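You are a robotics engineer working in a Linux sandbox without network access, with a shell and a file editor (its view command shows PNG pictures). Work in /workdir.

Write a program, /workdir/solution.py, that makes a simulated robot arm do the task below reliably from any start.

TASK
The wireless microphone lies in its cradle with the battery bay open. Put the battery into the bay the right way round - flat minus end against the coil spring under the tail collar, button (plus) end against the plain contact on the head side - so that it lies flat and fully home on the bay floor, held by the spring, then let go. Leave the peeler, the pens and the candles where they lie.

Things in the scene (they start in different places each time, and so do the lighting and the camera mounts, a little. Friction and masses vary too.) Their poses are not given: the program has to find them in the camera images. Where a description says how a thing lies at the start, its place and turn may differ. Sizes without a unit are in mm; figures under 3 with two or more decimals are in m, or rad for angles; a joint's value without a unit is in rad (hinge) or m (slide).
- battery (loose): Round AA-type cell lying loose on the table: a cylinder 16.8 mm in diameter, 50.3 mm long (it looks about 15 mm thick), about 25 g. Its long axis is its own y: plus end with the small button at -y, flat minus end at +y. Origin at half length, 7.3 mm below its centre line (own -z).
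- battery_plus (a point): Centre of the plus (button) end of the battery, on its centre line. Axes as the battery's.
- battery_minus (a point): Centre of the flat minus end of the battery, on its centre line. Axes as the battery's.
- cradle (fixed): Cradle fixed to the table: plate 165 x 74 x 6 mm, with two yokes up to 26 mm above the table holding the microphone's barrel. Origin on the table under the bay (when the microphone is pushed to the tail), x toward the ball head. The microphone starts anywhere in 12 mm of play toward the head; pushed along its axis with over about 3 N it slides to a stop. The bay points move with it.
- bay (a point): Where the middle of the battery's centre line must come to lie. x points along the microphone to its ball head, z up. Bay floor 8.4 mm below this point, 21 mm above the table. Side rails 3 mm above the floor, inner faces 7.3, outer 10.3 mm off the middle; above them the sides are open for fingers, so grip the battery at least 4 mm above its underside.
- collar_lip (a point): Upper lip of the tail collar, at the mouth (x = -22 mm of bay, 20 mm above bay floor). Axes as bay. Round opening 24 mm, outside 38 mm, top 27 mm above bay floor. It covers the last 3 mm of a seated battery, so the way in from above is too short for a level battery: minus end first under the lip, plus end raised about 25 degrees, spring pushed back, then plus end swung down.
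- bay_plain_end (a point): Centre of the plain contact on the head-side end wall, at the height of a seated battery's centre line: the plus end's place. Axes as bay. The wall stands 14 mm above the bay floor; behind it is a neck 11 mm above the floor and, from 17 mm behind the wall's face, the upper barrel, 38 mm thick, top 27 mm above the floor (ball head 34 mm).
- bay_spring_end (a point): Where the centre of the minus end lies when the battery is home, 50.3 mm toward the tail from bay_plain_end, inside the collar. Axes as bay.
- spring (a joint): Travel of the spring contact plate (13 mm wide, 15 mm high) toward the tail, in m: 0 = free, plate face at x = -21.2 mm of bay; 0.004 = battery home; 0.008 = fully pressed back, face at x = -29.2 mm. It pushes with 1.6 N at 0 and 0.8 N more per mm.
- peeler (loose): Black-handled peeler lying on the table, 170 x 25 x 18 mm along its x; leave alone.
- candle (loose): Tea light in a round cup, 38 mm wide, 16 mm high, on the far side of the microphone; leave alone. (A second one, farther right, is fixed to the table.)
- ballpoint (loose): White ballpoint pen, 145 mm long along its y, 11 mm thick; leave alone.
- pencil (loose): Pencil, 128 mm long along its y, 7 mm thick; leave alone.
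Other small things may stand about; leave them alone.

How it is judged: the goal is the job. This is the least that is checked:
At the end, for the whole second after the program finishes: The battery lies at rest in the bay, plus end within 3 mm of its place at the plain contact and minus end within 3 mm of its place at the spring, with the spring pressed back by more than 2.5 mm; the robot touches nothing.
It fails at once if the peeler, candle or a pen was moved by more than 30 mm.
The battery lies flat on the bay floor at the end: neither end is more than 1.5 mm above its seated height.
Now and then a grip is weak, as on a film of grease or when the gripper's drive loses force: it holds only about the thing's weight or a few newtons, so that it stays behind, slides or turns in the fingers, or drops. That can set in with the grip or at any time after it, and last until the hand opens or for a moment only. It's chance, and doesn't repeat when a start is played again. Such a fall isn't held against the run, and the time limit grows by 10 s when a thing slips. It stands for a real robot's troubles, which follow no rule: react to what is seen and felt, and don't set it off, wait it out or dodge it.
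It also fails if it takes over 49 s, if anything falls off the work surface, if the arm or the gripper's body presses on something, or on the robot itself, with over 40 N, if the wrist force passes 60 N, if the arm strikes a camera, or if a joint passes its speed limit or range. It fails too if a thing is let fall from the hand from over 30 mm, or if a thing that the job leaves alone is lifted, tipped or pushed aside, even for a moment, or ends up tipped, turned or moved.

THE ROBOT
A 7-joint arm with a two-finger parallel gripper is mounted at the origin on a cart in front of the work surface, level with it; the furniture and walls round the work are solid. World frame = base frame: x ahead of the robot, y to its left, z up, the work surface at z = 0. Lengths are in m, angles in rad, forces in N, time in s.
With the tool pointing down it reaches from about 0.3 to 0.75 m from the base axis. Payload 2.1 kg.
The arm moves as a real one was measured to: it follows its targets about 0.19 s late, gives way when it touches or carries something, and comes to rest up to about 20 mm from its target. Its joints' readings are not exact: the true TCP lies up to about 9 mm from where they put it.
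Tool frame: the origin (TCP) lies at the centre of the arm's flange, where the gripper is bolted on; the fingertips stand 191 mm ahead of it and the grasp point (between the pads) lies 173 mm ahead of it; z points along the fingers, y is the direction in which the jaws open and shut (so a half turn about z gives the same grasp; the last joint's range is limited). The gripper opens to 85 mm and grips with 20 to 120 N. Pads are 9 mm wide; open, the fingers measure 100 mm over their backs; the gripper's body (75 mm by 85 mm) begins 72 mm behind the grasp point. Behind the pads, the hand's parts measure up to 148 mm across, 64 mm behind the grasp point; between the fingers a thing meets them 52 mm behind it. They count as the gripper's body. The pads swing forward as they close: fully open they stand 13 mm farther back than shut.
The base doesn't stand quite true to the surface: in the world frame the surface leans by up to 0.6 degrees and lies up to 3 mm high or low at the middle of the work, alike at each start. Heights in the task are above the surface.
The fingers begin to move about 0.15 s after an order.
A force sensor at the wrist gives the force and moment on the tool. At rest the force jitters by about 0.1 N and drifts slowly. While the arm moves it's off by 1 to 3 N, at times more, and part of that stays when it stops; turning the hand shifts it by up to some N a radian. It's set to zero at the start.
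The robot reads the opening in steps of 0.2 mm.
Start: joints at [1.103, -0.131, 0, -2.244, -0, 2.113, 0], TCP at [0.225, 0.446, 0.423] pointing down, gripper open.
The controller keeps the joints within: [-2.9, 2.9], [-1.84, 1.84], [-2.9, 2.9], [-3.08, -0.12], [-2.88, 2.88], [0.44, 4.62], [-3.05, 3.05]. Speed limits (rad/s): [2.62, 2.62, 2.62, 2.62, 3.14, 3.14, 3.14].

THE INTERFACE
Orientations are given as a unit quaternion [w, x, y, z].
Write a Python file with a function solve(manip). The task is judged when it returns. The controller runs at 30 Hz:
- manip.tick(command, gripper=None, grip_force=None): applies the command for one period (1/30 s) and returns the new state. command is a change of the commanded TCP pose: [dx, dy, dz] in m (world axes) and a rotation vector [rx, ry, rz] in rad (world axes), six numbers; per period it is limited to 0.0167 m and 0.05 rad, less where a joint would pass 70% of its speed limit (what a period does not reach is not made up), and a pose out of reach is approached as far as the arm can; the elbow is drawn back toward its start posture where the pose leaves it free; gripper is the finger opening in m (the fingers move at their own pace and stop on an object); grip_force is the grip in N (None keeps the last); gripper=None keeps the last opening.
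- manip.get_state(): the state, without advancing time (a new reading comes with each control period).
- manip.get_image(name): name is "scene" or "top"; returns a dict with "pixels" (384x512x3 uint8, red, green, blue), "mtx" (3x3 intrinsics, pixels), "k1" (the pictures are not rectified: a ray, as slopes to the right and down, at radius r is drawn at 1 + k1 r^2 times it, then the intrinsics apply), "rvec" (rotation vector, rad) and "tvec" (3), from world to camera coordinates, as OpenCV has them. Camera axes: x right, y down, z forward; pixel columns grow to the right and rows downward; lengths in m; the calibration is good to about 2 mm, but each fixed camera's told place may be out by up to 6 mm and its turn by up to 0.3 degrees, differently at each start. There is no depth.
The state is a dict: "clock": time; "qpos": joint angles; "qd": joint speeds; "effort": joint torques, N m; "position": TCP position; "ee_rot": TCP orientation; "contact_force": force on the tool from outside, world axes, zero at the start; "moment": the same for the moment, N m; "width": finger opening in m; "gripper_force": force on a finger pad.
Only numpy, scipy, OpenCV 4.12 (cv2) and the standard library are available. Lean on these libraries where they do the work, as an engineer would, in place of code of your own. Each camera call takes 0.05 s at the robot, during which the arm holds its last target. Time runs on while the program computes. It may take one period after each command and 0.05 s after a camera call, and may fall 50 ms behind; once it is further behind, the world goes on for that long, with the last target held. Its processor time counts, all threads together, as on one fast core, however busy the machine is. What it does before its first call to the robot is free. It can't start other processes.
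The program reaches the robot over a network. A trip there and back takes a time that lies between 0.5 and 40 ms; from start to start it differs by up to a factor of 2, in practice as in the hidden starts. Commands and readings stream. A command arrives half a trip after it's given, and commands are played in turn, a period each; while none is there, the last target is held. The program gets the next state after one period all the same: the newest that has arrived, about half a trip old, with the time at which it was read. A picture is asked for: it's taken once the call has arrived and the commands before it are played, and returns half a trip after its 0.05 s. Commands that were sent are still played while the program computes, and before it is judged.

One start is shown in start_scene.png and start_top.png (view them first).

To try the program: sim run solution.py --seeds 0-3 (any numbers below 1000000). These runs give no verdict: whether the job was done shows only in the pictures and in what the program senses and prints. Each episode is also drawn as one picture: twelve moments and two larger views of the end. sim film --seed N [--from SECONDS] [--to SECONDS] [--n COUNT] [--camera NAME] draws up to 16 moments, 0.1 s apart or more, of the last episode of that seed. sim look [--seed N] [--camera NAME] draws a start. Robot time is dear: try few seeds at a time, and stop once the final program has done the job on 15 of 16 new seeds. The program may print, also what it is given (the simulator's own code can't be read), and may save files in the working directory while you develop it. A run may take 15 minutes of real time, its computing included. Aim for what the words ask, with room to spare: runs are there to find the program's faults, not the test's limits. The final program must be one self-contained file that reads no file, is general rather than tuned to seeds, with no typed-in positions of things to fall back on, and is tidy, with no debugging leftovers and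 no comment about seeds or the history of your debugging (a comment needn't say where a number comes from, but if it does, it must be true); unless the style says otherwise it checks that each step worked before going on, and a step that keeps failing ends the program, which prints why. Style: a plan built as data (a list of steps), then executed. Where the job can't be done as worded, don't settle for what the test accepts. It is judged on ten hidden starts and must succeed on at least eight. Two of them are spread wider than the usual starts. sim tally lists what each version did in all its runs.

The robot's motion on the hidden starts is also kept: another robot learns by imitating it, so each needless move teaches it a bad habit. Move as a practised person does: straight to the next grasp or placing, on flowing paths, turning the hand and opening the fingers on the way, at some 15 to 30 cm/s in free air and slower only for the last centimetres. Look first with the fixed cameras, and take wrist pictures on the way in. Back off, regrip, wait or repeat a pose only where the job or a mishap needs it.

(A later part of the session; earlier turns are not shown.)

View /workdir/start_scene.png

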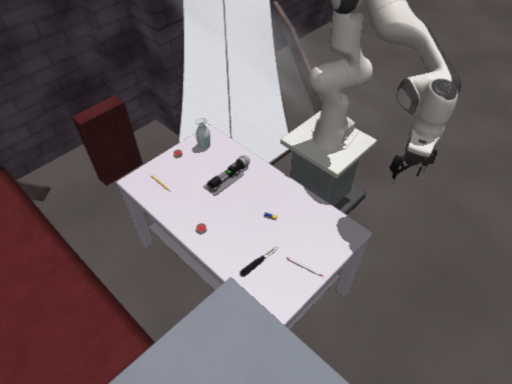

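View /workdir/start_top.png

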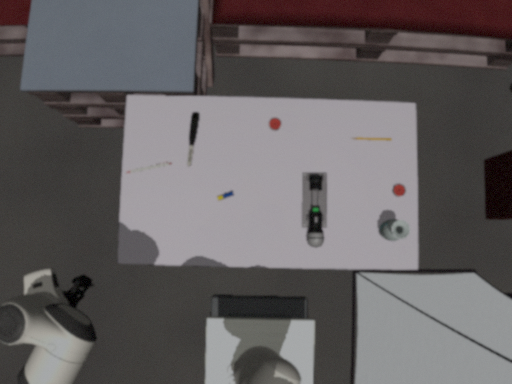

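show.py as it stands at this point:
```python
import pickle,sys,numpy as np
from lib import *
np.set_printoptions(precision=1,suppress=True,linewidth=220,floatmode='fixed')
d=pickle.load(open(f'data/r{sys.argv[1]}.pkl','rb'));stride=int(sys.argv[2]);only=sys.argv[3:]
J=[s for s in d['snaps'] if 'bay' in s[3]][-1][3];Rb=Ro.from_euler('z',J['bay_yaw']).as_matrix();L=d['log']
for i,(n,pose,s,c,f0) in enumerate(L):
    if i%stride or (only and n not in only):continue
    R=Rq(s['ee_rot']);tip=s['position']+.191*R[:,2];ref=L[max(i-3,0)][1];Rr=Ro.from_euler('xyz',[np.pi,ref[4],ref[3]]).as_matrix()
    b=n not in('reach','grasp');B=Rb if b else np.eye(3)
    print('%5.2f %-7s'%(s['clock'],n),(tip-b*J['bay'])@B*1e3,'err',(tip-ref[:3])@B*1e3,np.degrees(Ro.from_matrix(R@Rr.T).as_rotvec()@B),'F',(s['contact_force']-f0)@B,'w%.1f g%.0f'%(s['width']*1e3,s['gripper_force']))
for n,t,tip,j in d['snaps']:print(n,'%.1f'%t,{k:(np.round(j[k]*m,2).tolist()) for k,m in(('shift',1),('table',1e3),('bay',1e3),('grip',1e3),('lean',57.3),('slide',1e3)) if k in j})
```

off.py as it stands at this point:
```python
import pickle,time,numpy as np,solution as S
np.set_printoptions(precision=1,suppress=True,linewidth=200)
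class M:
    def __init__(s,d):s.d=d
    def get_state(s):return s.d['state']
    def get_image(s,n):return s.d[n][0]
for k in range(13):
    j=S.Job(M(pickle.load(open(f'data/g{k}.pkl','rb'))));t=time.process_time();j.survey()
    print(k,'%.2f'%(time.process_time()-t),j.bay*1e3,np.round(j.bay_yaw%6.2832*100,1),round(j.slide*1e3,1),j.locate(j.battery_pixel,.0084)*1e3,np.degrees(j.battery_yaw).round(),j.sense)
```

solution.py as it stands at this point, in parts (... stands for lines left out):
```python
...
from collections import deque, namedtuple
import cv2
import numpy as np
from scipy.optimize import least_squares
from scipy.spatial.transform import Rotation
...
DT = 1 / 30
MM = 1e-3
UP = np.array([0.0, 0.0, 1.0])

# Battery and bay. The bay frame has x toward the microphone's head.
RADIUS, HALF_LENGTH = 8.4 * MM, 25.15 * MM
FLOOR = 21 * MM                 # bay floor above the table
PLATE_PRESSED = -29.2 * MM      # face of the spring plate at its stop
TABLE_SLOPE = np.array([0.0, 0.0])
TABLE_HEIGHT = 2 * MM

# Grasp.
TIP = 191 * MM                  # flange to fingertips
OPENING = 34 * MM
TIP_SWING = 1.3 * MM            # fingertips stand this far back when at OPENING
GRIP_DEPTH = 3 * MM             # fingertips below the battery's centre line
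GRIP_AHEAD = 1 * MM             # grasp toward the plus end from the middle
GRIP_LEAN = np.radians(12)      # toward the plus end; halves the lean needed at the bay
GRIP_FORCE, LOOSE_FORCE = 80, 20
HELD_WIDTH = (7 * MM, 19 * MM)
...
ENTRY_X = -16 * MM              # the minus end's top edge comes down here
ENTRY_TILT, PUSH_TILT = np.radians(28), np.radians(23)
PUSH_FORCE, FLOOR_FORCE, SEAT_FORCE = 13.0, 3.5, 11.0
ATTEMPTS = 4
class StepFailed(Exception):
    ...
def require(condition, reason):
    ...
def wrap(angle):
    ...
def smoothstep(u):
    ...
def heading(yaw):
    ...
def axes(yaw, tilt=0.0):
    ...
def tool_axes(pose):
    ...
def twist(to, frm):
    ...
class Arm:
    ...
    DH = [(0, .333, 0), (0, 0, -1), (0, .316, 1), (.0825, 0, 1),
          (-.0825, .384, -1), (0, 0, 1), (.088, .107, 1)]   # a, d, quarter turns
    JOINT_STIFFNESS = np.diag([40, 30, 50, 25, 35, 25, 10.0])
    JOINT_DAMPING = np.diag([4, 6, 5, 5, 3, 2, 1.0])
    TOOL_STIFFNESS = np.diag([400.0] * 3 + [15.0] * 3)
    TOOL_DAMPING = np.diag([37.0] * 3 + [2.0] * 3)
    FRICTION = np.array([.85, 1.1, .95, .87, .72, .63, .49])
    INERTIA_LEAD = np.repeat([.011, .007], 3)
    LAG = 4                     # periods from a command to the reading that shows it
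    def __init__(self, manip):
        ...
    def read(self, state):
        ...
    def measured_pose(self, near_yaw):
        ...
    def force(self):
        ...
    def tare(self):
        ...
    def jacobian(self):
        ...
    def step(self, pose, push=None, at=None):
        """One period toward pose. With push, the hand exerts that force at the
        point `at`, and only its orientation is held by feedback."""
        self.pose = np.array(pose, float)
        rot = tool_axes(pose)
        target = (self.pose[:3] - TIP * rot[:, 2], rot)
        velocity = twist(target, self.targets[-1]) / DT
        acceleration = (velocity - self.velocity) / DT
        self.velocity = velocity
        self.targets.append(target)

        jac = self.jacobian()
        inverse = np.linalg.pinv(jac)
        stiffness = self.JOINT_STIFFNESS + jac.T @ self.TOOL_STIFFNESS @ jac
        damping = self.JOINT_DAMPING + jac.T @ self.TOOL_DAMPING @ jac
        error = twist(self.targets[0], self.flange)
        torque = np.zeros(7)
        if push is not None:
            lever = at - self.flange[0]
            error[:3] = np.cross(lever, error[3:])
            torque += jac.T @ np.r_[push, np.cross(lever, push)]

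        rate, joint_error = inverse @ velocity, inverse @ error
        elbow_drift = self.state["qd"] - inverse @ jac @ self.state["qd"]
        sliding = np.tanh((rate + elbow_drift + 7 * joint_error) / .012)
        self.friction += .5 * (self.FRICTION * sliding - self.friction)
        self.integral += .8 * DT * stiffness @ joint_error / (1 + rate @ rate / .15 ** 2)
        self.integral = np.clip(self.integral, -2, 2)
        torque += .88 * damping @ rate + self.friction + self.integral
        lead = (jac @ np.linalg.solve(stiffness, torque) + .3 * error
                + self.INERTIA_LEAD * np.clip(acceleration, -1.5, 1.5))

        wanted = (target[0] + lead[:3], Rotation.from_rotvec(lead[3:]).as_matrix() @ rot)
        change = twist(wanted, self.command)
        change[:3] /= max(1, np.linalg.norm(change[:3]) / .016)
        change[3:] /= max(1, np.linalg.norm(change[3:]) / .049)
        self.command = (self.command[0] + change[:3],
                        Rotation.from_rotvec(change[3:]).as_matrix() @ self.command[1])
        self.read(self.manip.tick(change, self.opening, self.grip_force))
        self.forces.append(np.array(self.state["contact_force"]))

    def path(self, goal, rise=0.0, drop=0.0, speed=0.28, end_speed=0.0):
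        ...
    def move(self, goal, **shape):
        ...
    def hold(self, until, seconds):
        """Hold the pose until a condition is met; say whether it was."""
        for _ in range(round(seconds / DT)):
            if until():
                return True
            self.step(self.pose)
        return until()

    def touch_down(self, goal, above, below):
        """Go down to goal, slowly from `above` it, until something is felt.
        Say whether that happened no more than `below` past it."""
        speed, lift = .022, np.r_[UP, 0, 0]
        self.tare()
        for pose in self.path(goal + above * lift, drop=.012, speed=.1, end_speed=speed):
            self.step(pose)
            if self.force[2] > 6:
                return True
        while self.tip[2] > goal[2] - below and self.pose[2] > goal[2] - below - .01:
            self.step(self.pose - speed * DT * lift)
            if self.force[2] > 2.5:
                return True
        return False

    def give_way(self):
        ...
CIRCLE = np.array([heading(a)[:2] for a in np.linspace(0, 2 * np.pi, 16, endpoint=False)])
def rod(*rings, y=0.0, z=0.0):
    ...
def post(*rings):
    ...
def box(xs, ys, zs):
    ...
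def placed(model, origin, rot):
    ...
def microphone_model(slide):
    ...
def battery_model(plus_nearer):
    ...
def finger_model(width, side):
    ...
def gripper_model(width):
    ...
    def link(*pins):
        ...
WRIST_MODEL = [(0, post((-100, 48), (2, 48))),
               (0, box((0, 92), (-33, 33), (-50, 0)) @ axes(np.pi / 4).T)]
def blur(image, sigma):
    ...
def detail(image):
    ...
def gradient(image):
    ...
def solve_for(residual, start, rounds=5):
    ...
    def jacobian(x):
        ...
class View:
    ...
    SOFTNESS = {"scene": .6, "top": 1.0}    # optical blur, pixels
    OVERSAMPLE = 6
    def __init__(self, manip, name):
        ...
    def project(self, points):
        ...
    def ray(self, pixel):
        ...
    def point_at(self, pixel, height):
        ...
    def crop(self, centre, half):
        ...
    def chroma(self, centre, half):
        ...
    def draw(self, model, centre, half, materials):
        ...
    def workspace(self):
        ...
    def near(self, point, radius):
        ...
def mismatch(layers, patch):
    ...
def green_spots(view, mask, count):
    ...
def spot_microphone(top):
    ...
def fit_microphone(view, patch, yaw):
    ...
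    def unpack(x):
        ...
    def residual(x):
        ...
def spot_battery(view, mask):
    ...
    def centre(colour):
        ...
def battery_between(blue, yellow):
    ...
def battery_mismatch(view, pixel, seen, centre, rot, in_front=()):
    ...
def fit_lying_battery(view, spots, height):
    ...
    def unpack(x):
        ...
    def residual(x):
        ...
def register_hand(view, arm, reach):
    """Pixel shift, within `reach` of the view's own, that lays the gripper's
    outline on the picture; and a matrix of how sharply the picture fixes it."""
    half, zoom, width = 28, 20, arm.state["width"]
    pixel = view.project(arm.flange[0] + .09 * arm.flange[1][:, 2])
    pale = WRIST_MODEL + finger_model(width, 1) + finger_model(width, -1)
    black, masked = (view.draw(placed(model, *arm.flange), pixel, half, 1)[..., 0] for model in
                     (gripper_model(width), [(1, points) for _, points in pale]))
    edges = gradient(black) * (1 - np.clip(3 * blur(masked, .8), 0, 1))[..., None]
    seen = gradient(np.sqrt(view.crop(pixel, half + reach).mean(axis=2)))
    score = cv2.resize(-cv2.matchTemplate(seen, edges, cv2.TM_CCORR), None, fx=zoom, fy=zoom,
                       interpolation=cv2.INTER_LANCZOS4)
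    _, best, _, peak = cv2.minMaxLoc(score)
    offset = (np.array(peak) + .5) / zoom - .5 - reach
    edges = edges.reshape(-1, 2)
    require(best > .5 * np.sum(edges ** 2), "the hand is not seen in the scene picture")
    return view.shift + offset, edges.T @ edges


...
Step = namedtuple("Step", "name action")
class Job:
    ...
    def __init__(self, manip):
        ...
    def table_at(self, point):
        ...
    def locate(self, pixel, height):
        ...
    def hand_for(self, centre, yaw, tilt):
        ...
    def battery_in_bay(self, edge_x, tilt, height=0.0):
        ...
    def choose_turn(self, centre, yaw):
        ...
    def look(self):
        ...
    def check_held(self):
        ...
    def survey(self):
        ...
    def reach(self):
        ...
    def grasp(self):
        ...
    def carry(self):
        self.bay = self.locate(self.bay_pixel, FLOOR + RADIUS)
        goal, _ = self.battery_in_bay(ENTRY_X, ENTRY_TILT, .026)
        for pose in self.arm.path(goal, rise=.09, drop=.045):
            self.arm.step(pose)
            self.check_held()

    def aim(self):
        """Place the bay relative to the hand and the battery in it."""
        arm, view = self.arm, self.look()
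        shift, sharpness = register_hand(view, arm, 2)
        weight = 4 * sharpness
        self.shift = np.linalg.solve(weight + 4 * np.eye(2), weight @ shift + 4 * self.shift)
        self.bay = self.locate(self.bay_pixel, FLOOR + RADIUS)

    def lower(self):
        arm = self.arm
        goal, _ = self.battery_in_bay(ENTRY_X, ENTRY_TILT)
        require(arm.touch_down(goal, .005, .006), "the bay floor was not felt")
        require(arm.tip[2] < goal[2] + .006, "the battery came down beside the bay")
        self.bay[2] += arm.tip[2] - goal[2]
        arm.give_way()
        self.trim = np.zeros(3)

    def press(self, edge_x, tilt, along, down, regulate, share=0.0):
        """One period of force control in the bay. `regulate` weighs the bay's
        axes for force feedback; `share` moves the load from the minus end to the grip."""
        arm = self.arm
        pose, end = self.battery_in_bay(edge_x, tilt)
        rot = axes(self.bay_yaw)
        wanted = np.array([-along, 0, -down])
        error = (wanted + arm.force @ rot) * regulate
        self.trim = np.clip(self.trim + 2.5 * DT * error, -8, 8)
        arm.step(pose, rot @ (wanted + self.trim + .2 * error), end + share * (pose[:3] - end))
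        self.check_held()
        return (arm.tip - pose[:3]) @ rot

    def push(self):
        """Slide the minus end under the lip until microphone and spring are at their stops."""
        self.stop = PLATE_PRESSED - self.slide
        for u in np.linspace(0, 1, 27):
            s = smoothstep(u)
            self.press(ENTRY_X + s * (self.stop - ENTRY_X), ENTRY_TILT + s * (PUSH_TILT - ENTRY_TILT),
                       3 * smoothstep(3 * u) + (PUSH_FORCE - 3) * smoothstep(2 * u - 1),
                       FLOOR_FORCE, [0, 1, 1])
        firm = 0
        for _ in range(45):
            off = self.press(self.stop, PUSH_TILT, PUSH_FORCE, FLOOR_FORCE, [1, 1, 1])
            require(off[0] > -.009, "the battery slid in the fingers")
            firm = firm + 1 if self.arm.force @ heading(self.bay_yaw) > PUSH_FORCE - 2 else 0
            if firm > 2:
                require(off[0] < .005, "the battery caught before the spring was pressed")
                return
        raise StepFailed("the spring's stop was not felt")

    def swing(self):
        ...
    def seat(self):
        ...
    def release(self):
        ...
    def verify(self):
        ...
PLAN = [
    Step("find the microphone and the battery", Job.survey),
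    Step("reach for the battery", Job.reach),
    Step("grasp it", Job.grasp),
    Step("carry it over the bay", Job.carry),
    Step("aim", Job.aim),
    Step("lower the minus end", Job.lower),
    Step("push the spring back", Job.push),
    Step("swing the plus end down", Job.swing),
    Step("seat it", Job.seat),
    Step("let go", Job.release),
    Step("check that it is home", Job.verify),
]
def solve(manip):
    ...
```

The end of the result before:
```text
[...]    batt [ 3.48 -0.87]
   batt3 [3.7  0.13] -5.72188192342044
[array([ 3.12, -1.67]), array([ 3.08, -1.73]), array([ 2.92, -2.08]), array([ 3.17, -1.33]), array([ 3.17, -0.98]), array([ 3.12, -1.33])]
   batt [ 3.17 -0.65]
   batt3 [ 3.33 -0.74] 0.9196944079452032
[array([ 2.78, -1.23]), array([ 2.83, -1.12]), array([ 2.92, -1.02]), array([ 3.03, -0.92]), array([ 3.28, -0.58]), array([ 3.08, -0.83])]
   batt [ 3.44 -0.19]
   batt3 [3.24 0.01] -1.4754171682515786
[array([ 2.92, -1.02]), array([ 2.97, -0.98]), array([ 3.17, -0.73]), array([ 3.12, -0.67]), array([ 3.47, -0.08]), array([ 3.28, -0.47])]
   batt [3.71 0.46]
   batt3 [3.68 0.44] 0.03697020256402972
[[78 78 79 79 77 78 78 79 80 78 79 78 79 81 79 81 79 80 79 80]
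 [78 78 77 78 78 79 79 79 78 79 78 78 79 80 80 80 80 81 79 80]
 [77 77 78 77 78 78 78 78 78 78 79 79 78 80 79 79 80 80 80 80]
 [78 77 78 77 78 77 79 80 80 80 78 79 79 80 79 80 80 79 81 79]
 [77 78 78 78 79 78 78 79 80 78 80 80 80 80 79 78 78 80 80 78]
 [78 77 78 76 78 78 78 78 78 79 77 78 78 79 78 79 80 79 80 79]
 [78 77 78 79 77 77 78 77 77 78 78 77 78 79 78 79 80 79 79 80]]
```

```bash
cd /workdir; python3 - <<'E'
import pickle,numpy as np
for k in range(13):
    s=pickle.load(open(f'data/g{k}.pkl','rb'))['state'];print(((s['qpos']-[1.103,-.131,0,-2.244,0,2.113,0])*1e3).round(1),s['effort'].round(2))
E
python3 - <<'E'
s=open('/workdir/solution.py').read()
s=s.replace('''    edges = gradient(black) * (1 -''','''    black = black ** 3      # dark shapes look about half a pixel smaller than they are
    edges = gradient(black) * (1 -''')
old=s[s.index('    def aim(self):'):s.index('    def lower(self):')]
s=s.replace(old,'''    def aim(self):
        """Place the bay relative to the battery as it now sits in the hand."""
        arm, view = self.arm, self.look()
        hand_shift, sharpness = register_hand(view, arm, 3)
        hand_weight = 2.5 * np.linalg.cholesky(sharpness).T
        pose = arm.measured_pose(self.bay_yaw)
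        rot = axes(pose[3] + (self.sense < 0) * np.pi, self.lean - self.sense * pose[4])
        centre = arm.tip - rot @ self.grip
        view.shift = hand_shift
        pixel = view.project(centre)
        seen = view.chroma(pixel, 14)
        seen *= 20 / np.abs(blur(seen, 1)).max()
        width, near_side = arm.state["width"], np.sign((view.origin - centre) @ arm.flange[1][:, 1])
        in_front = placed([(0, points) for _, points in gripper_model(width)]
                          + finger_model(width, near_side), *arm.flange)

        def residual(x):
            offset, slid = (x[:2] - 1) / 4, x[2] - 1
            view.shift = hand_shift + offset
            return np.r_[battery_mismatch(view, pixel, seen, centre + slid * MM * rot[:, 0], rot, in_front),
                         hand_weight @ offset, slid]

        x = solve_for(residual, np.ones(3), 8)
        self.shift = hand_shift + (x[:2] - 1) / 4
        self.grip[0] -= (x[2] - 1) * MM
        self.bay = self.locate(self.bay_pixel, FLOOR + RADIUS)

''')
old=s[s.index('    def lower(self):'):s.index('    def press(self')]
s=s.replace(old,'''    def lower(self):
        """The bay lies on a known line of sight, at a height that is less sure;
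        slanting down as that line does keeps the battery between the rails."""
        arm, side = self.arm, axes(self.bay_yaw)[:, 1]
        goal, _ = self.battery_in_bay(ENTRY_X, ENTRY_TILT)
        sight = self.scene.ray(self.bay_pixel)
        slant = UP + side * (sight @ side) / sight[2]
        require(arm.touch_down(goal, .005, .006, slant), "the bay floor was not felt")
        require(arm.tip[2] < goal[2] + .006, "the battery came down beside the bay")
        self.bay = self.scene.point_at(self.bay_pixel, self.bay[2] + arm.tip[2] - goal[2])
        arm.give_way()
        self.entry = ENTRY_X + (arm.tip - self.battery_in_bay(ENTRY_X, ENTRY_TILT)[0][:3]) @ heading(self.bay_yaw)
        self.trim = np.zeros(3)

''')
s=s.replace("self.press(ENTRY_X + s * (self.stop - ENTRY_X)","self.press(self.entry + s * (self.stop - self.entry)")
s=s.replace("def touch_down(self, goal, above, below):","def touch_down(self, goal, above, below, slant=UP):").replace("np.r_[UP, 0, 0]","np.r_[slant, 0, 0]")
s=s.replace("        torque = np.zeros(7)\n","        torque = jac.T @ np.r_[self.SAG * UP, 0, 0, 0]\n").replace("    LAG = 4 ","    SAG = 2.0                   # weight that the arm's own control leaves uncarried, N\n    LAG = 4 ")
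s=s.replace("(1 + rate @ rate / .15 ** 2)","(1 + rate @ rate / .4 ** 2)")
s=s.replace("TABLE_HEIGHT = 2 * MM","TABLE_HEIGHT = 3 * MM")
open('/workdir/solution.py','w').write(s)
E
sim run dev.py --seeds 0-0; python3 show.py 1 2 | tail -n +38; python3 ov.py 1
```

View /tmp/m.png

```text
[-0.   2.6  0.1 -0.8 -0.  -0.4  0.1] [ 5.000e-02 -2.685e+01 -6.000e-02  2.353e+01  6.900e-01  2.510e+00
 -2.000e-02]
[ 0.1  2.7  0.  -0.8 -0.  -0.3  0. ] [ 5.000e-02 -2.685e+01 -6.000e-02  2.353e+01  6.900e-01  2.510e+00
 -2.000e-02]
[ 0.   2.7 -0.  -0.8  0.1 -0.3  0. ] [ 5.000e-02 -2.684e+01 -6.000e-02  2.353e+01  6.900e-01  2.510e+00
 -1.000e-02]
[ 0.   2.6  0.  -0.9  0.  -0.4 -0.1] [ 5.000e-02 -2.685e+01 -6.000e-02  2.352e+01  6.800e-01  2.510e+00
 -1.000e-02]
[ 0.   2.7  0.  -0.8  0.  -0.3 -0.1] [ 5.000e-02 -2.685e+01 -6.000e-02  2.353e+01  6.800e-01  2.510e+00
 -2.000e-02]
[-0.   2.6  0.  -0.9 -0.  -0.3 -0. ] [ 6.000e-02 -2.684e+01 -6.000e-02  2.353e+01  6.800e-01  2.510e+00
 -2.000e-02]
[ 0.1  2.6  0.1 -0.8 -0.  -0.3  0. ] [ 5.000e-02 -2.685e+01 -5.000e-02  2.353e+01  6.800e-01  2.500e+00
 -2.000e-02]
[-0.   2.7  0.  -0.9  0.  -0.4 -0. ] [ 6.000e-02 -2.685e+01 -7.000e-02  2.354e+01  6.800e-01  2.500e+00
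 -2.000e-02]
[ 0.   2.6 -0.1 -0.8  0.  -0.3  0. ] [ 6.000e-02 -2.685e+01 -6.000e-02  2.353e+01  6.900e-01  2.510e+00
 -2.000e-02]
[ 0.   2.7  0.  -0.8  0.  -0.4 -0. ] [ 6.000e-02 -2.684e+01 -6.000e-02  2.353e+01  6.900e-01  2.510e+00
 -2.000e-02]
[ 0.1  2.7 -0.  -0.9  0.  -0.3 -0. ] [ 6.000e-02 -2.684e+01 -7.000e-02  2.353e+01  6.800e-01  2.500e+00
 -2.000e-02]
[ 0.   2.7 -0.  -0.9  0.  -0.3  0.1] [ 5.000e-02 -2.685e+01 -6.000e-02  2.352e+01  6.800e-01  2.500e+00
 -2.000e-02]
[ 0.   2.6  0.  -0.8  0.  -0.4 -0. ] [ 5.000e-02 -2.686e+01 -6.000e-02  2.353e+01  6.800e-01  2.500e+00
 -1.000e-02]
seed 0: ran (13.31 s, 0.15 s of it while the program computed)
  peaks (forces smoothed over 0.04 s; joint_speed as a share of its limit): {'wrist_N': 15.39, 'joint_speed': 0.67}
  printed:
    r1 survey:0.1 reach:3.4 grasp:5.5 carry:7.5 aim:7.5 lower:8.3 push:9.3 swing:10.3 seat:11.2 release:11.9 verify:12.0
seed 0 drawn, picture: /workdir/pics/film_16_0.png
1 run
 2.77 reach   [500.3 197.7  89.5] err [-0.4 -0.9  1.1] [-0.1 -0.1 -0.1] F [  1.2 -11.1   0.0] w34.0 g0
 2.83 reach   [508.1 190.7  83.0] err [-0.5 -0.8  1.2] [-0.0 -0.1 -0.2] F [ -0.3 -11.9   1.5] w34.0 g0
 2.90 reach   [515.7 183.8  75.9] err [-0.5 -0.9  1.2] [-0.1 -0.1 -0.2] F [ -0.5 -13.9   2.1] w34.0 g0
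 2.97 reach   [522.8 177.3  68.3] err [-0.4 -1.1  1.1] [-0.1 -0.1 -0.0] F [ -0.7 -12.8   2.4] w34.0 g0
 3.03 reach   [528.8 171.8  60.4] err [-0.4 -1.4  0.7] [-0.2 -0.1  0.1] F [ -0.9 -14.4   3.1] w34.0 g0
 3.10 reach   [532.8 167.7  52.5] err [-0.5 -1.7 -0.1] [-0.3 -0.1  0.2] F [ -0.9 -12.4   1.7] w34.0 g0
 3.17 reach   [535.0 165.6  45.5] err [-0.8 -1.6 -1.1] [-0.3 -0.1  0.3] F [ -2.7 -13.6   0.2] w34.0 g0
 3.23 reach   [535.7 165.1  40.1] err [-1.1 -1.2 -2.0] [-0.4  0.0  0.4] F [ -2.3 -13.7   0.3] w34.0 g0
 3.30 reach   [535.9 165.3  37.1] err [-1.2 -0.8 -2.5] [-0.4  0.1  0.4] F [ -3.0 -13.2   0.5] w34.0 g0
 3.42 grasp   [536.8 166.0  36.6] err [-0.3 -0.1 -2.0] [-0.4  0.0  0.5] F [-0.8  0.5  1.0] w34.0 g0
 3.49 grasp   [537.5 166.0  37.0] err [ 0.4  0.0 -1.4] [-0.3 -0.0  0.5] F [-0.5  0.9  0.9] w34.0 g0
 3.56 grasp   [537.8 165.8  37.1] err [ 0.5 -0.2 -1.1] [-0.2 -0.0  0.5] F [-0.6  0.4  0.9] w34.0 g0
 3.62 grasp   [537.9 165.1  36.7] err [-0.2 -0.5 -0.4] [-0.2  0.1  0.3] F [-1.1  0.5  0.5] w34.0 g0
 3.69 grasp   [538.9 164.3  35.5] err [-1.0 -0.6  1.0] [-0.1  0.1  0.2] F [-1.1  0.2  1.4] w34.0 g0
 3.76 grasp   [541.3 163.4  32.7] err [-1.3 -0.5  2.4] [-0.0  0.1  0.0] F [-0.4  0.4  1.8] w34.0 g0
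 3.83 grasp   [544.1 162.5  28.3] err [-1.2 -0.3  3.0] [-0.0  0.1 -0.1] F [0.3 0.3 1.4] w34.0 g0
 3.89 grasp   [546.3 161.5  22.8] err [-1.2 -0.5  2.6] [-0.1  0.1 -0.2] F [0.1 0.5 0.2] w34.0 g0
 3.96 grasp   [547.4 160.5  17.3] err [-1.4 -0.9  1.3] [-0.2  0.1 -0.2] F [-0.5  0.7  0.3] w34.0 g0
 4.03 grasp   [547.5 160.5  12.9] err [-1.8 -0.7 -0.1] [-0.2  0.2 -0.2] F [-0.7  0.9  0.4] w34.0 g0
 4.09 grasp   [547.5 161.1  10.0] err [-2.0 -0.1 -1.3] [-0.2  0.3 -0.1] F [-0.5  0.4  0.4] w34.0 g0
 4.16 grasp   [547.7 161.7   8.1] err [-1.9  0.5 -1.8] [-0.1  0.3 -0.1] F [-0.4 -0.2  0.6] w34.0 g0
 4.22 grasp   [548.0 161.6   6.9] err [-1.5  0.5 -1.6] [-0.0  0.2 -0.1] F [-0.3  0.1  0.8] w34.0 g0
 4.29 grasp   [548.5 161.1   6.1] err [-1.1 -0.0 -0.8] [-0.1  0.2 -0.1] F [-0.7  0.6  0.7] w34.0 g0
 4.36 grasp   [548.7 160.7   5.5] err [-0.8 -0.5  0.0] [-0.1  0.1  0.0] F [-1.5  1.6  3.2] w34.0 g2
 4.42 grasp   [548.8 160.8   5.4] err [-0.8 -0.3  1.4] [-0.1  0.1  0.1] F [-2.2  0.0  5.4] w34.0 g3
 4.49 grasp   [548.8 160.8   5.5] err [ 0.1  0.1 -0.0] [-0.1  0.1  0.0] F [-2.1  0.7  3.7] w34.0 g2
 4.56 grasp   [549.1 160.9   5.9] err [ 0.3  0.2 -0.1] [-0.0  0.1  0.0] F [-0.5  0.7  0.3] w34.0 g0
 4.62 grasp   [549.5 160.9   6.7] err [ 0.7  0.2 -0.8] [-0.0  0.0  0.0] F [-0.5  0.2  0.4] w34.0 g0
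 4.69 grasp   [550.2 160.6   8.0] err [ 1.5 -0.1 -1.3] [-0.0 -0.1  0.1] F [-0.8  0.1  0.8] w34.0 g0
 4.76 grasp   [550.4 160.3   9.2] err [ 1.7 -0.4 -1.5] [-0.1 -0.1  0.3] F [-0.6  0.2  0.8] w34.0 g0
 4.83 grasp   [550.2 160.6   9.9] err [ 1.4 -0.1 -1.4] [-0.1 -0.1  0.2] F [-0.6  0.5  0.5] w34.0 g0
 4.89 grasp   [549.6 161.2  10.0] err [ 0.9  0.6 -1.3] [-0.0 -0.1  0.1] F [-0.4  0.4  0.6] w34.0 g0
 4.96 grasp   [549.2 161.8  10.1] err [ 0.5  1.1 -1.2] [0.1 0.0 0.0] F [-0.6  0.7  0.5] w34.0 g0
 5.03 grasp   [549.2 161.8  10.2] err [ 0.4  1.2 -1.1] [ 0.1  0.0 -0.0] F [-0.6  0.6  0.4] w34.0 g0
 5.09 grasp   [549.4 161.4  10.4] err [ 0.7  0.7 -0.9] [ 0.1 -0.0 -0.0] F [-0.7  0.5  0.3] w34.0 g0
 5.16 grasp   [549.7 160.7  10.5] err [ 1.0  0.0 -0.7] [-0.0 -0.1  0.0] F [-1.1  0.1  0.1] w34.0 g0
 5.22 grasp   [550.0 160.2  10.6] err [ 1.2 -0.5 -0.7] [-0.1 -0.1  0.1] F [-0.4  0.2  0.7] w34.0 g0
 5.29 grasp   [549.9 160.2  10.5] err [ 1.1 -0.4 -0.8] [-0.1 -0.1  0.1] F [-0.6  0.3  0.8] w34.0 g0
 5.36 grasp   [549.7 160.7  10.4] err [ 0.9 -0.0 -0.9] [-0.0 -0.0  0.1] F [-0.6  0.6  0.9] w29.3 g0
 5.42 grasp   [549.5 161.3  10.3] err [ 0.7  0.6 -1.0] [ 0.1 -0.0  0.1] F [-0.4  0.6  0.6] w19.3 g0
 5.49 grasp   [549.5 161.5  10.8] err [ 0.8  0.8 -0.5] [ 0.1 -0.0  0.0] F [-0.5  0.2  0.8] w10.9 g82
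 5.56 carry   [  99.9 -296.0  -24.0] err [-0.7 -1.0  0.1] [-0.1  0.0  0.0] F [ 0.5 -0.3  0.7] w10.9 g80
 5.62 carry   [  99.7 -295.6  -23.9] err [-0.9 -0.6  0.2] [-0.1  0.1  0.0] F [ 0.8 -0.4  0.4] w10.9 g80
 5.69 carry   [  99.8 -295.1  -23.8] err [-0.9 -0.1 -0.4] [0.1 0.1 0.1] F [ 0.3 -0.3  0.2] w10.9 g80
 5.76 carry   [ 100.3 -294.7  -22.3] err [-0.3  0.2 -1.3] [0.3 0.0 0.1] F [ 0.2 -0.2 -0.5] w10.9 g80
 5.83 carry   [ 100.5 -294.6  -18.6] err [ 0.1 -0.2 -2.2] [ 0.3 -0.1  0.1] F [-0.0 -0.4 -0.7] w10.9 g80
 5.89 carry   [  99.7 -293.4  -12.1] err [-0.0 -1.1 -2.8] [ 0.2 -0.3  0.2] F [ 0.0 -0.4  0.1] w10.9 g80
 5.96 carry   [  97.6 -289.6   -3.0] err [-0.6 -2.0 -2.8] [ 0.1 -0.4  0.3] F [-0.6 -2.8  0.0] w10.9 g80
 6.03 carry   [  94.3 -281.8    7.4] err [-1.5 -2.2 -1.9] [-0.1 -0.5  0.3] F [-0.1 -2.7  1.2] w10.9 g80
 6.09 carry   [  89.6 -269.8   18.0] err [-2.7 -1.2 -0.4] [-0.1 -0.5  0.4] F [-1.3 -2.8  0.3] w10.9 g80
 6.16 carry   [  84.3 -254.5   27.6] err [-3.9  1.4  1.3] [ 0.1 -0.3  0.4] F [-0.6 -0.8  1.1] w10.9 g80
 6.22 carry   [  79.8 -238.3   35.4] err [-4.2  4.0  2.6] [ 0.4 -0.2  0.3] F [-1.6  1.0  0.8] w10.9 g80
 6.29 carry   [  77.2 -224.0   41.1] err [-2.4  4.4  2.9] [ 0.2 -0.4 -0.0] F [-1.5  0.8  0.8] w10.9 g80
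 6.36 carry   [  74.8 -210.6   45.5] err [-0.2  3.5  2.7] [ 0.0 -0.6 -0.2] F [-2.6 -1.1 -0.5] w10.9 g80
 6.42 carry   [  71.8 -197.1   48.9] err [1.3 2.5 2.2] [-0.1 -0.6 -0.2] F [-2.0 -1.5 -1.9] w10.9 g80
 6.49 carry   [  67.3 -183.4   51.6] err [1.5 1.6 1.7] [-0.1 -0.4 -0.2] F [-1.9 -2.1 -2.5] w10.9 g80
 6.56 carry   [  61.0 -169.6   53.7] err [-0.2  0.7  1.2] [-0.1  0.2 -0.2] F [-3.3 -0.6 -0.8] w10.9 g80
 6.62 carry   [  56.0 -154.1   54.8] err [-0.5  1.4  0.1] [ 0.1  0.6 -0.1] F [-4.1 -3.0 -1.3] w10.9 g80
 6.69 carry   [  52.9 -137.9   56.0] err [ 1.1  2.8 -0.4] [ 0.5  0.5 -0.1] F [-6.9 -4.4 -0.7] w10.9 g80
 6.76 carry   [  49.2 -122.3   57.8] err [2.0 3.5 0.2] [ 0.7  0.4 -0.1] F [-4.8 -3.4 -1.0] w10.9 g80
 6.83 carry   [  44.3 -107.6   59.8] err [1.8 3.3 1.4] [ 0.9  0.4 -0.1] F [-6.5 -4.5 -1.2] w10.9 g80
 6.89 carry   [ 38.7 -93.3  61.1] err [1.0 2.7 2.4] [ 0.9  0.5 -0.0] F [-5.7 -4.8  0.4] w10.9 g80
 6.96 carry   [ 33.2 -79.2  61.4] err [0.2 1.9 3.0] [ 0.8  0.6 -0.0] F [-5.1 -5.2 -0.8] w10.9 g80
 7.03 carry   [ 28.0 -65.8  60.5] err [-0.4  0.4  3.0] [ 0.5  0.6 -0.1] F [-6.0 -5.6 -1.2] w10.9 g80
 7.09 carry   [ 22.9 -53.4  58.6] err [-0.7 -2.0  2.8] [-0.1  0.7 -0.3] F [-5.0 -7.2 -0.8] w10.9 g80
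 7.16 carry   [ 17.8 -39.8  55.3] err [-1.5 -2.2  2.0] [-0.2  0.8 -0.5] F [-6.1 -9.0  0.4] w10.9 g80
 7.22 carry   [ 13.4 -26.6  50.6] err [-2.1 -1.0  0.8] [ 0.0  0.9 -0.5] F [-6.2 -7.5 -2.1] w10.9 g80
 7.29 carry   [ 10.3 -16.5  45.0] err [-2.3  0.0 -0.5] [ 0.2  1.0 -0.5] F [-5.5 -6.8 -2.8] w10.9 g80
 7.36 carry   [  8.8 -10.7  39.1] err [-2.0  0.0 -1.7] [ 0.1  0.9 -0.5] F [-6.4 -7.6 -2.2] w10.9 g80
 7.42 carry   [ 8.7 -8.8 33.9] err [-1.3 -0.5 -2.7] [ 0.0  0.7 -0.6] F [-4.9 -8.4 -3.2] w10.9 g80
 7.49 carry   [ 9.1 -8.9 30.8] err [-0.7 -1.1 -3.3] [-0.1  0.5 -0.5] F [-5.2 -9.1 -3.1] w10.9 g80
 7.62 lower   [ 8.8 -9.4 31.1] err [-1.0 -1.6 -2.3] [-0.1  0.3 -0.4] F [ 0.4 -0.6 -0.1] w10.9 g80
 7.68 lower   [ 8.0 -9.1 32.1] err [-1.9 -1.3 -1.1] [-0.0  0.4 -0.3] F [ 0.3 -0.6  0.5] w10.9 g80
 7.75 lower   [ 7.9 -7.8 32.0] err [-2.2 -0.5  0.1] [ 0.0  0.4 -0.1] F [ 0.2 -0.9  0.8] w10.9 g80
 7.82 lower   [ 9.2 -5.8 29.8] err [-1.6  0.4  1.8] [ 0.1  0.2 -0.1] F [ 0.1 -1.1  0.9] w10.9 g80
 7.88 lower   [10.2 -4.0 25.1] err [-1.4  1.1  2.8] [ 0.0  0.2 -0.1] F [ 0.3 -0.4  1.1] w10.9 g80
 7.95 lower   [11.1 -3.3 19.9] err [-0.7  1.3  2.6] [-0.0  0.2 -0.2] F [ 0.7 -0.1 -0.1] w10.9 g80
 8.02 lower   [11.7 -3.5 15.9] err [-0.2  0.9  1.6] [-0.0  0.1 -0.1] F [ 0.4  0.2 -0.6] w10.9 g80
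 8.08 lower   [11.7 -3.8 13.3] err [-0.3  0.6  0.6] [-0.0  0.1 -0.1] F [ 0.3 -1.4  0.0] w10.9 g80
 8.15 lower   [11.2 -3.4 11.3] err [-0.8 -0.3 -0.0] [-0.0  0.1 -0.2] F [ 0.6 -0.1 -0.0] w10.9 g80
 8.22 lower   [10.8 -2.5  9.5] err [-1.2 -0.7 -0.3] [-0.0  0.2 -0.2] F [ 0.6 -0.6  0.4] w10.9 g80
 8.28 lower   [10.7 -1.0  8.2] err [-1.3 -0.5 -0.2] [ 0.0  0.2 -0.2] F [ 0.3 -1.0  1.6] w10.9 g80
 8.35 push    [10.6  0.4  7.8] err [-1.4 -0.4  0.9] [-0.0  0.2 -0.1] F [ 0.6 -0.6  2.9] w10.9 g80
 8.42 push    [10.5  1.4  7.8] err [-1.4 -0.7  2.4] [-0.1  0.2 -0.1] F [ 0.6 -1.9  3.1] w10.9 g80
 8.48 push    [10.6  1.2  7.7] err [-0.1  1.2 -0.1] [-0.1  0.2 -0.0] F [ 0.2 -0.1  3.0] w10.9 g80
 8.55 push    [10.3  0.3  7.7] err [ 0.2  0.3 -0.0] [-0.2  0.1  0.0] F [ 1.3 -0.2  2.7] w10.9 g80
 8.62 push    [ 7.9 -0.5  7.8] err [-1.1 -0.5  0.1] [-0.2  0.2  0.1] F [0.6 0.4 1.8] w10.9 g80
 8.68 push    [ 4.2 -0.7  7.5] err [-3.4 -0.7  0.0] [-0.2  0.5  0.1] F [ 2.4 -0.1  3.2] w10.9 g80
 8.75 push    [ 2.8 -0.7  6.9] err [-3.1 -0.7 -0.4] [-0.2  0.4  0.1] F [ 3.3 -1.2  5.5] w10.9 g81
 8.82 push    [ 1.3 -0.8  6.6] err [-2.8 -0.8 -0.5] [-0.1  0.2  0.1] F [ 3.9 -0.8  4.6] w10.9 g81
 8.88 push    [-1.2 -0.9  6.7] err [-3.2 -0.9 -0.2] [-0.1  0.0  0.1] F [ 3.8 -0.1  4.4] w10.9 g81
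 8.95 push    [-3.0 -0.9  6.6] err [-3.0 -0.9 -0.1] [-0.1 -0.1  0.1] F [6.0 0.3 5.6] w10.9 g81
 9.02 push    [-4.3 -1.0  6.6] err [-2.4 -1.0  0.1] [-0.1 -0.2  0.1] F [ 6.7 -0.2  5.2] w10.9 g80
 9.08 push    [-6.4 -1.1  6.8] err [-2.8 -1.1  0.4] [-0.1 -0.0  0.1] F [8.3 0.1 4.1] w10.9 g80
 9.15 push    [-8.8 -1.0  6.8] err [-3.8 -1.0  0.6] [-0.1  0.3  0.1] F [ 9.0 -0.8  3.6] w10.9 g80
 9.22 push    [-9.2 -1.1  6.6] err [-3.2 -1.1  0.5] [-0.1  0.2  0.1] F [12.6 -0.3  4.7] w10.9 g80
 9.28 push    [-9.3 -1.1  6.5] err [-2.6 -1.1  0.5] [-0.0  0.1  0.1] F [12.6 -0.0  4.9] w10.9 g80
 9.35 swing   [-9.3 -1.2  6.6] err [-2.6 -1.2  0.5] [-0.0  0.1  0.1] F [12.9  0.1  4.7] w10.9 g80
 9.42 swing   [-9.4 -1.1  6.6] err [-2.7 -1.1  0.6] [-0.0  0.1  0.1] F [13.4  0.1  4.7] w10.9 g80
 9.48 swing   [-9.5 -1.1  6.6] err [-2.8 -1.1  0.6] [-0.0  0.0  0.1] F [14.1 -0.1  5.3] w10.9 g80
 9.55 swing   [-9.6 -1.1  6.3] err [-2.8 -1.1  0.6] [-0.0 -0.1  0.1] F [14.7 -0.8  5.9] w10.9 g80
 9.62 swing   [-9.6 -1.2  5.9] err [-2.8 -1.2  0.6] [-0.0 -0.0  0.0] F [13.8 -1.4  5.9] w10.9 g80
 9.68 swing   [-9.6 -1.3  5.6] err [-2.8 -1.3  0.8] [0.0 0.1 0.0] F [13.5 -0.6  4.5] w10.9 g80
 9.75 swing   [-9.9 -1.6  5.0] err [-3.0 -1.6  1.0] [0.0 0.2 0.0] F [13.9  0.1  4.5] w10.9 g80
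 9.82 swing   [-10.0  -1.8   4.4] err [-2.9 -1.8  1.3] [-0.0  0.2  0.0] F [13.2 -0.8  3.8] w10.9 g80
 9.88 swing   [-10.0  -2.0   3.6] err [-2.7 -2.0  1.4] [-0.1  0.1  0.1] F [13.2 -1.0  3.5] w10.9 g80
 9.95 swing   [-10.2  -1.9   2.6] err [-2.6 -1.9  1.4] [-0.0  0.1  0.1] F [13.4 -1.8  3.6] w10.9 g80
10.02 swing   [-10.3  -1.8   1.5] err [-2.5 -1.8  1.3] [0.2 0.0 0.2] F [13.4 -1.4  3.1] w10.9 g80
10.08 swing   [-10.5  -2.4   0.5] err [-2.3 -2.4  1.2] [ 0.2 -0.0  0.2] F [12.3  0.0  4.1] w10.9 g80
10.15 swing   [-10.6  -2.5  -0.5] err [-2.1 -2.5  1.1] [ 0.1 -0.1  0.1] F [12.5 -1.5  3.8] w10.9 g80
10.22 swing   [-10.8  -2.7  -1.3] err [-2.0 -2.7  1.1] [-0.0 -0.1  0.2] F [13.6 -0.6  4.8] w10.9 g81
10.28 swing   [-10.8  -3.0  -1.8] err [-1.7 -3.0  1.2] [-0.0 -0.2  0.3] F [12.6  0.5  4.4] w10.9 g81
10.35 seat    [-10.8  -3.1  -2.0] err [-1.6 -3.1  1.4] [ 0.0 -0.2  0.3] F [12.8  0.9  5.0] w10.9 g81
10.42 seat    [-10.9  -3.3  -1.9] err [-1.5 -3.3  1.6] [ 0.0 -0.2  0.3] F [13.0  0.3  4.7] w10.9 g81
10.48 seat    [-10.8  -3.2  -1.9] err [-1.6 -3.2  1.6] [ 0.0 -0.2  0.3] F [11.7  0.3  4.9] w10.9 g81
10.55 seat    [-10.4  -3.2  -2.3] err [-1.7 -3.2  1.2] [ 0.0 -0.0  0.3] F [ 7.7 -0.0  6.5] w10.9 g81
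10.62 seat    [-9.4 -3.2 -2.6] err [-1.7 -3.2  0.9] [-0.0  0.1  0.2] F [ 4.9 -0.2 10.1] w10.9 g81
10.68 seat    [-6.9 -3.3 -2.8] err [-0.2 -3.3  0.7] [-0.0 -0.0  0.1] F [ 2.6 -0.1 12.9] w10.9 g81
10.75 seat    [-4.5 -3.3 -3.0] err [ 1.3 -3.3  0.5] [-0.0 -0.1  0.1] F [-2.8  0.2 10.2] w10.9 g81
10.82 seat    [-4.0 -3.2 -3.1] err [ 1.4 -3.2  0.4] [-0.0 -0.2  0.1] F [-2.7 -0.0 11.5] w10.9 g81
10.88 seat    [-4.0 -3.3 -3.0] err [ 1.3 -3.3  0.5] [-0.0 -0.1  0.1] F [-1.8 -0.1 11.9] w10.9 g81
10.95 seat    [-4.1 -3.3 -3.0] err [ 1.3 -3.3  0.5] [-0.0 -0.1  0.1] F [-1.0 -0.0 11.9] w10.9 g81
11.02 seat    [-4.1 -3.3 -3.0] err [ 1.3 -3.3  0.5] [-0.0 -0.1  0.1] F [-0.7  0.0 12.3] w10.9 g81
11.08 seat    [-4.2 -3.3 -3.0] err [ 1.2 -3.3  0.5] [-0.0 -0.1  0.1] F [ 0.6 -0.3 12.6] w10.9 g81
11.15 seat    [-4.3 -3.2 -2.9] err [ 1.1 -3.2  0.6] [-0.0 -0.1  0.1] F [ 1.2 -0.8 10.3] w10.9 g81
11.22 release [-4.4 -3.2 -2.7] err [ 0.9 -3.2  0.8] [-0.0 -0.1  0.1] F [ 1.6 -1.2  7.3] w10.9 g81
11.28 release [-4.5 -3.2 -2.6] err [ 0.8 -3.2  0.9] [-0.0 -0.0  0.1] F [ 1.5 -1.1  5.5] w10.9 g80
11.35 release [-4.5 -3.3 -2.6] err [-0.2 -0.1  0.2] [ 0.0 -0.0  0.1] F [ 0.1 -0.4  2.9] w11.5 g70
11.42 release [-4.6 -3.3 -2.6] err [-0.3 -0.0  0.2] [ 0.0 -0.0 -0.0] F [-0.6 -0.1  3.4] w20.5 g0
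11.48 release [-4.7 -3.3 -2.5] err [-0.3 -0.0  0.3] [ 0.0  0.0 -0.0] F [-0.3 -0.5  3.3] w30.5 g0
11.55 release [-4.7 -3.3 -2.5] err [-0.4 -0.1  0.3] [ 0.0  0.0 -0.0] F [-0.3 -0.5  3.3] w34.0 g0
11.62 release [-5.0 -3.3 -1.8] err [-0.7 -0.0 -0.1] [ 0.0  0.1 -0.0] F [-0.0  0.1  1.9] w34.0 g0
11.68 release [-5.3 -3.4  3.0] err [-0.9 -0.1 -1.9] [-0.0  0.1 -0.0] F [-0.5  0.6  1.7] w34.0 g0
11.75 release [-4.9 -3.4 14.5] err [-0.6 -0.2 -4.2] [-0.0 -0.1 -0.1] F [-1.0  0.9  1.0] w34.0 g0
11.82 release [-5.1 -3.4 32.4] err [-0.8 -0.2 -4.4] [-0.1 -0.1 -0.1] F [0.5 1.0 3.2] w34.0 g0
11.88 release [-6.0 -3.6 51.9] err [-1.7 -0.4 -1.5] [-0.1  0.3 -0.1] F [-0.0  1.1  4.0] w34.0 g0
11.95 release [-7.0 -3.7 66.7] err [-2.7 -0.5  3.0] [-0.1  0.7 -0.1] F [-2.0 -0.1  5.5] w34.0 g0
survey 0.1 {'shift': [0.0, 0.0], 'table': 3.0, 'bay': [537.77, -141.82, 32.4], 'slide': 5.48}
reach 3.4 {'shift': [3.32, -1.28], 'table': 3.0, 'bay': [537.77, -141.82, 32.4], 'grip': [1.0, 0.0, -3.0], 'lean': 12.0, 'slide': 5.48}
grasp 5.5 {'shift': [3.32, -1.28], 'table': 5.88, 'bay': [537.77, -141.82, 32.4], 'grip': [-0.76, 0.0, -3.5], 'lean': 11.88, 'slide': 5.48}
carry 7.5 {'shift': [3.32, -1.28], 'table': 5.88, 'bay': [553.0, -144.12, 35.28], 'grip': [-0.76, 0.0, -3.5], 'lean': 11.88, 'slide': 5.48}
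aim 7.5 {'shift': [3.83, 0.14], 'table': 5.88, 'bay': [549.24, -151.1, 35.28], 'grip': [0.19, 0.0, -3.5], 'lean': 11.88, 'slide': 5.48}
lower 8.3 {'shift': [3.83, 0.14], 'table': 5.88, 'bay': [549.28, -151.05, 35.34], 'grip': [0.19, 0.0, -3.5], 'lean': 11.88, 'slide': 5.48}
push 9.3 {'shift': [3.83, 0.14], 'table': 5.88, 'bay': [549.28, -151.05, 35.34], 'grip': [0.19, 0.0, -3.5], 'lean': 11.88, 'slide': 5.48}
swing 10.3 {'shift': [3.83, 0.14], 'table': 5.88, 'bay': [549.28, -151.05, 35.34], 'grip': [0.19, 0.0, -3.5], 'lean': 11.88, 'slide': 5.48}
seat 11.2 {'shift': [3.83, 0.14], 'table': 5.88, 'bay': [549.28, -151.05, 35.34], 'grip': [0.19, 0.0, -3.5], 'lean': 11.88, 'slide': 5.48}
release 11.9 {'shift': [3.83, 0.14], 'table': 5.88, 'bay': [549.28, -151.05, 35.34], 'grip': [0.19, 0.0, -3.5], 'lean': 11.88, 'slide': 5.48}
verify 12.0 {'shift': [3.83, 0.14], 'table': 5.88, 'bay': [549.28, -151.05, 35.34], 'grip': [0.19, 0.0, -3.5], 'lean': 11.88, 'slide': 5.48}
```

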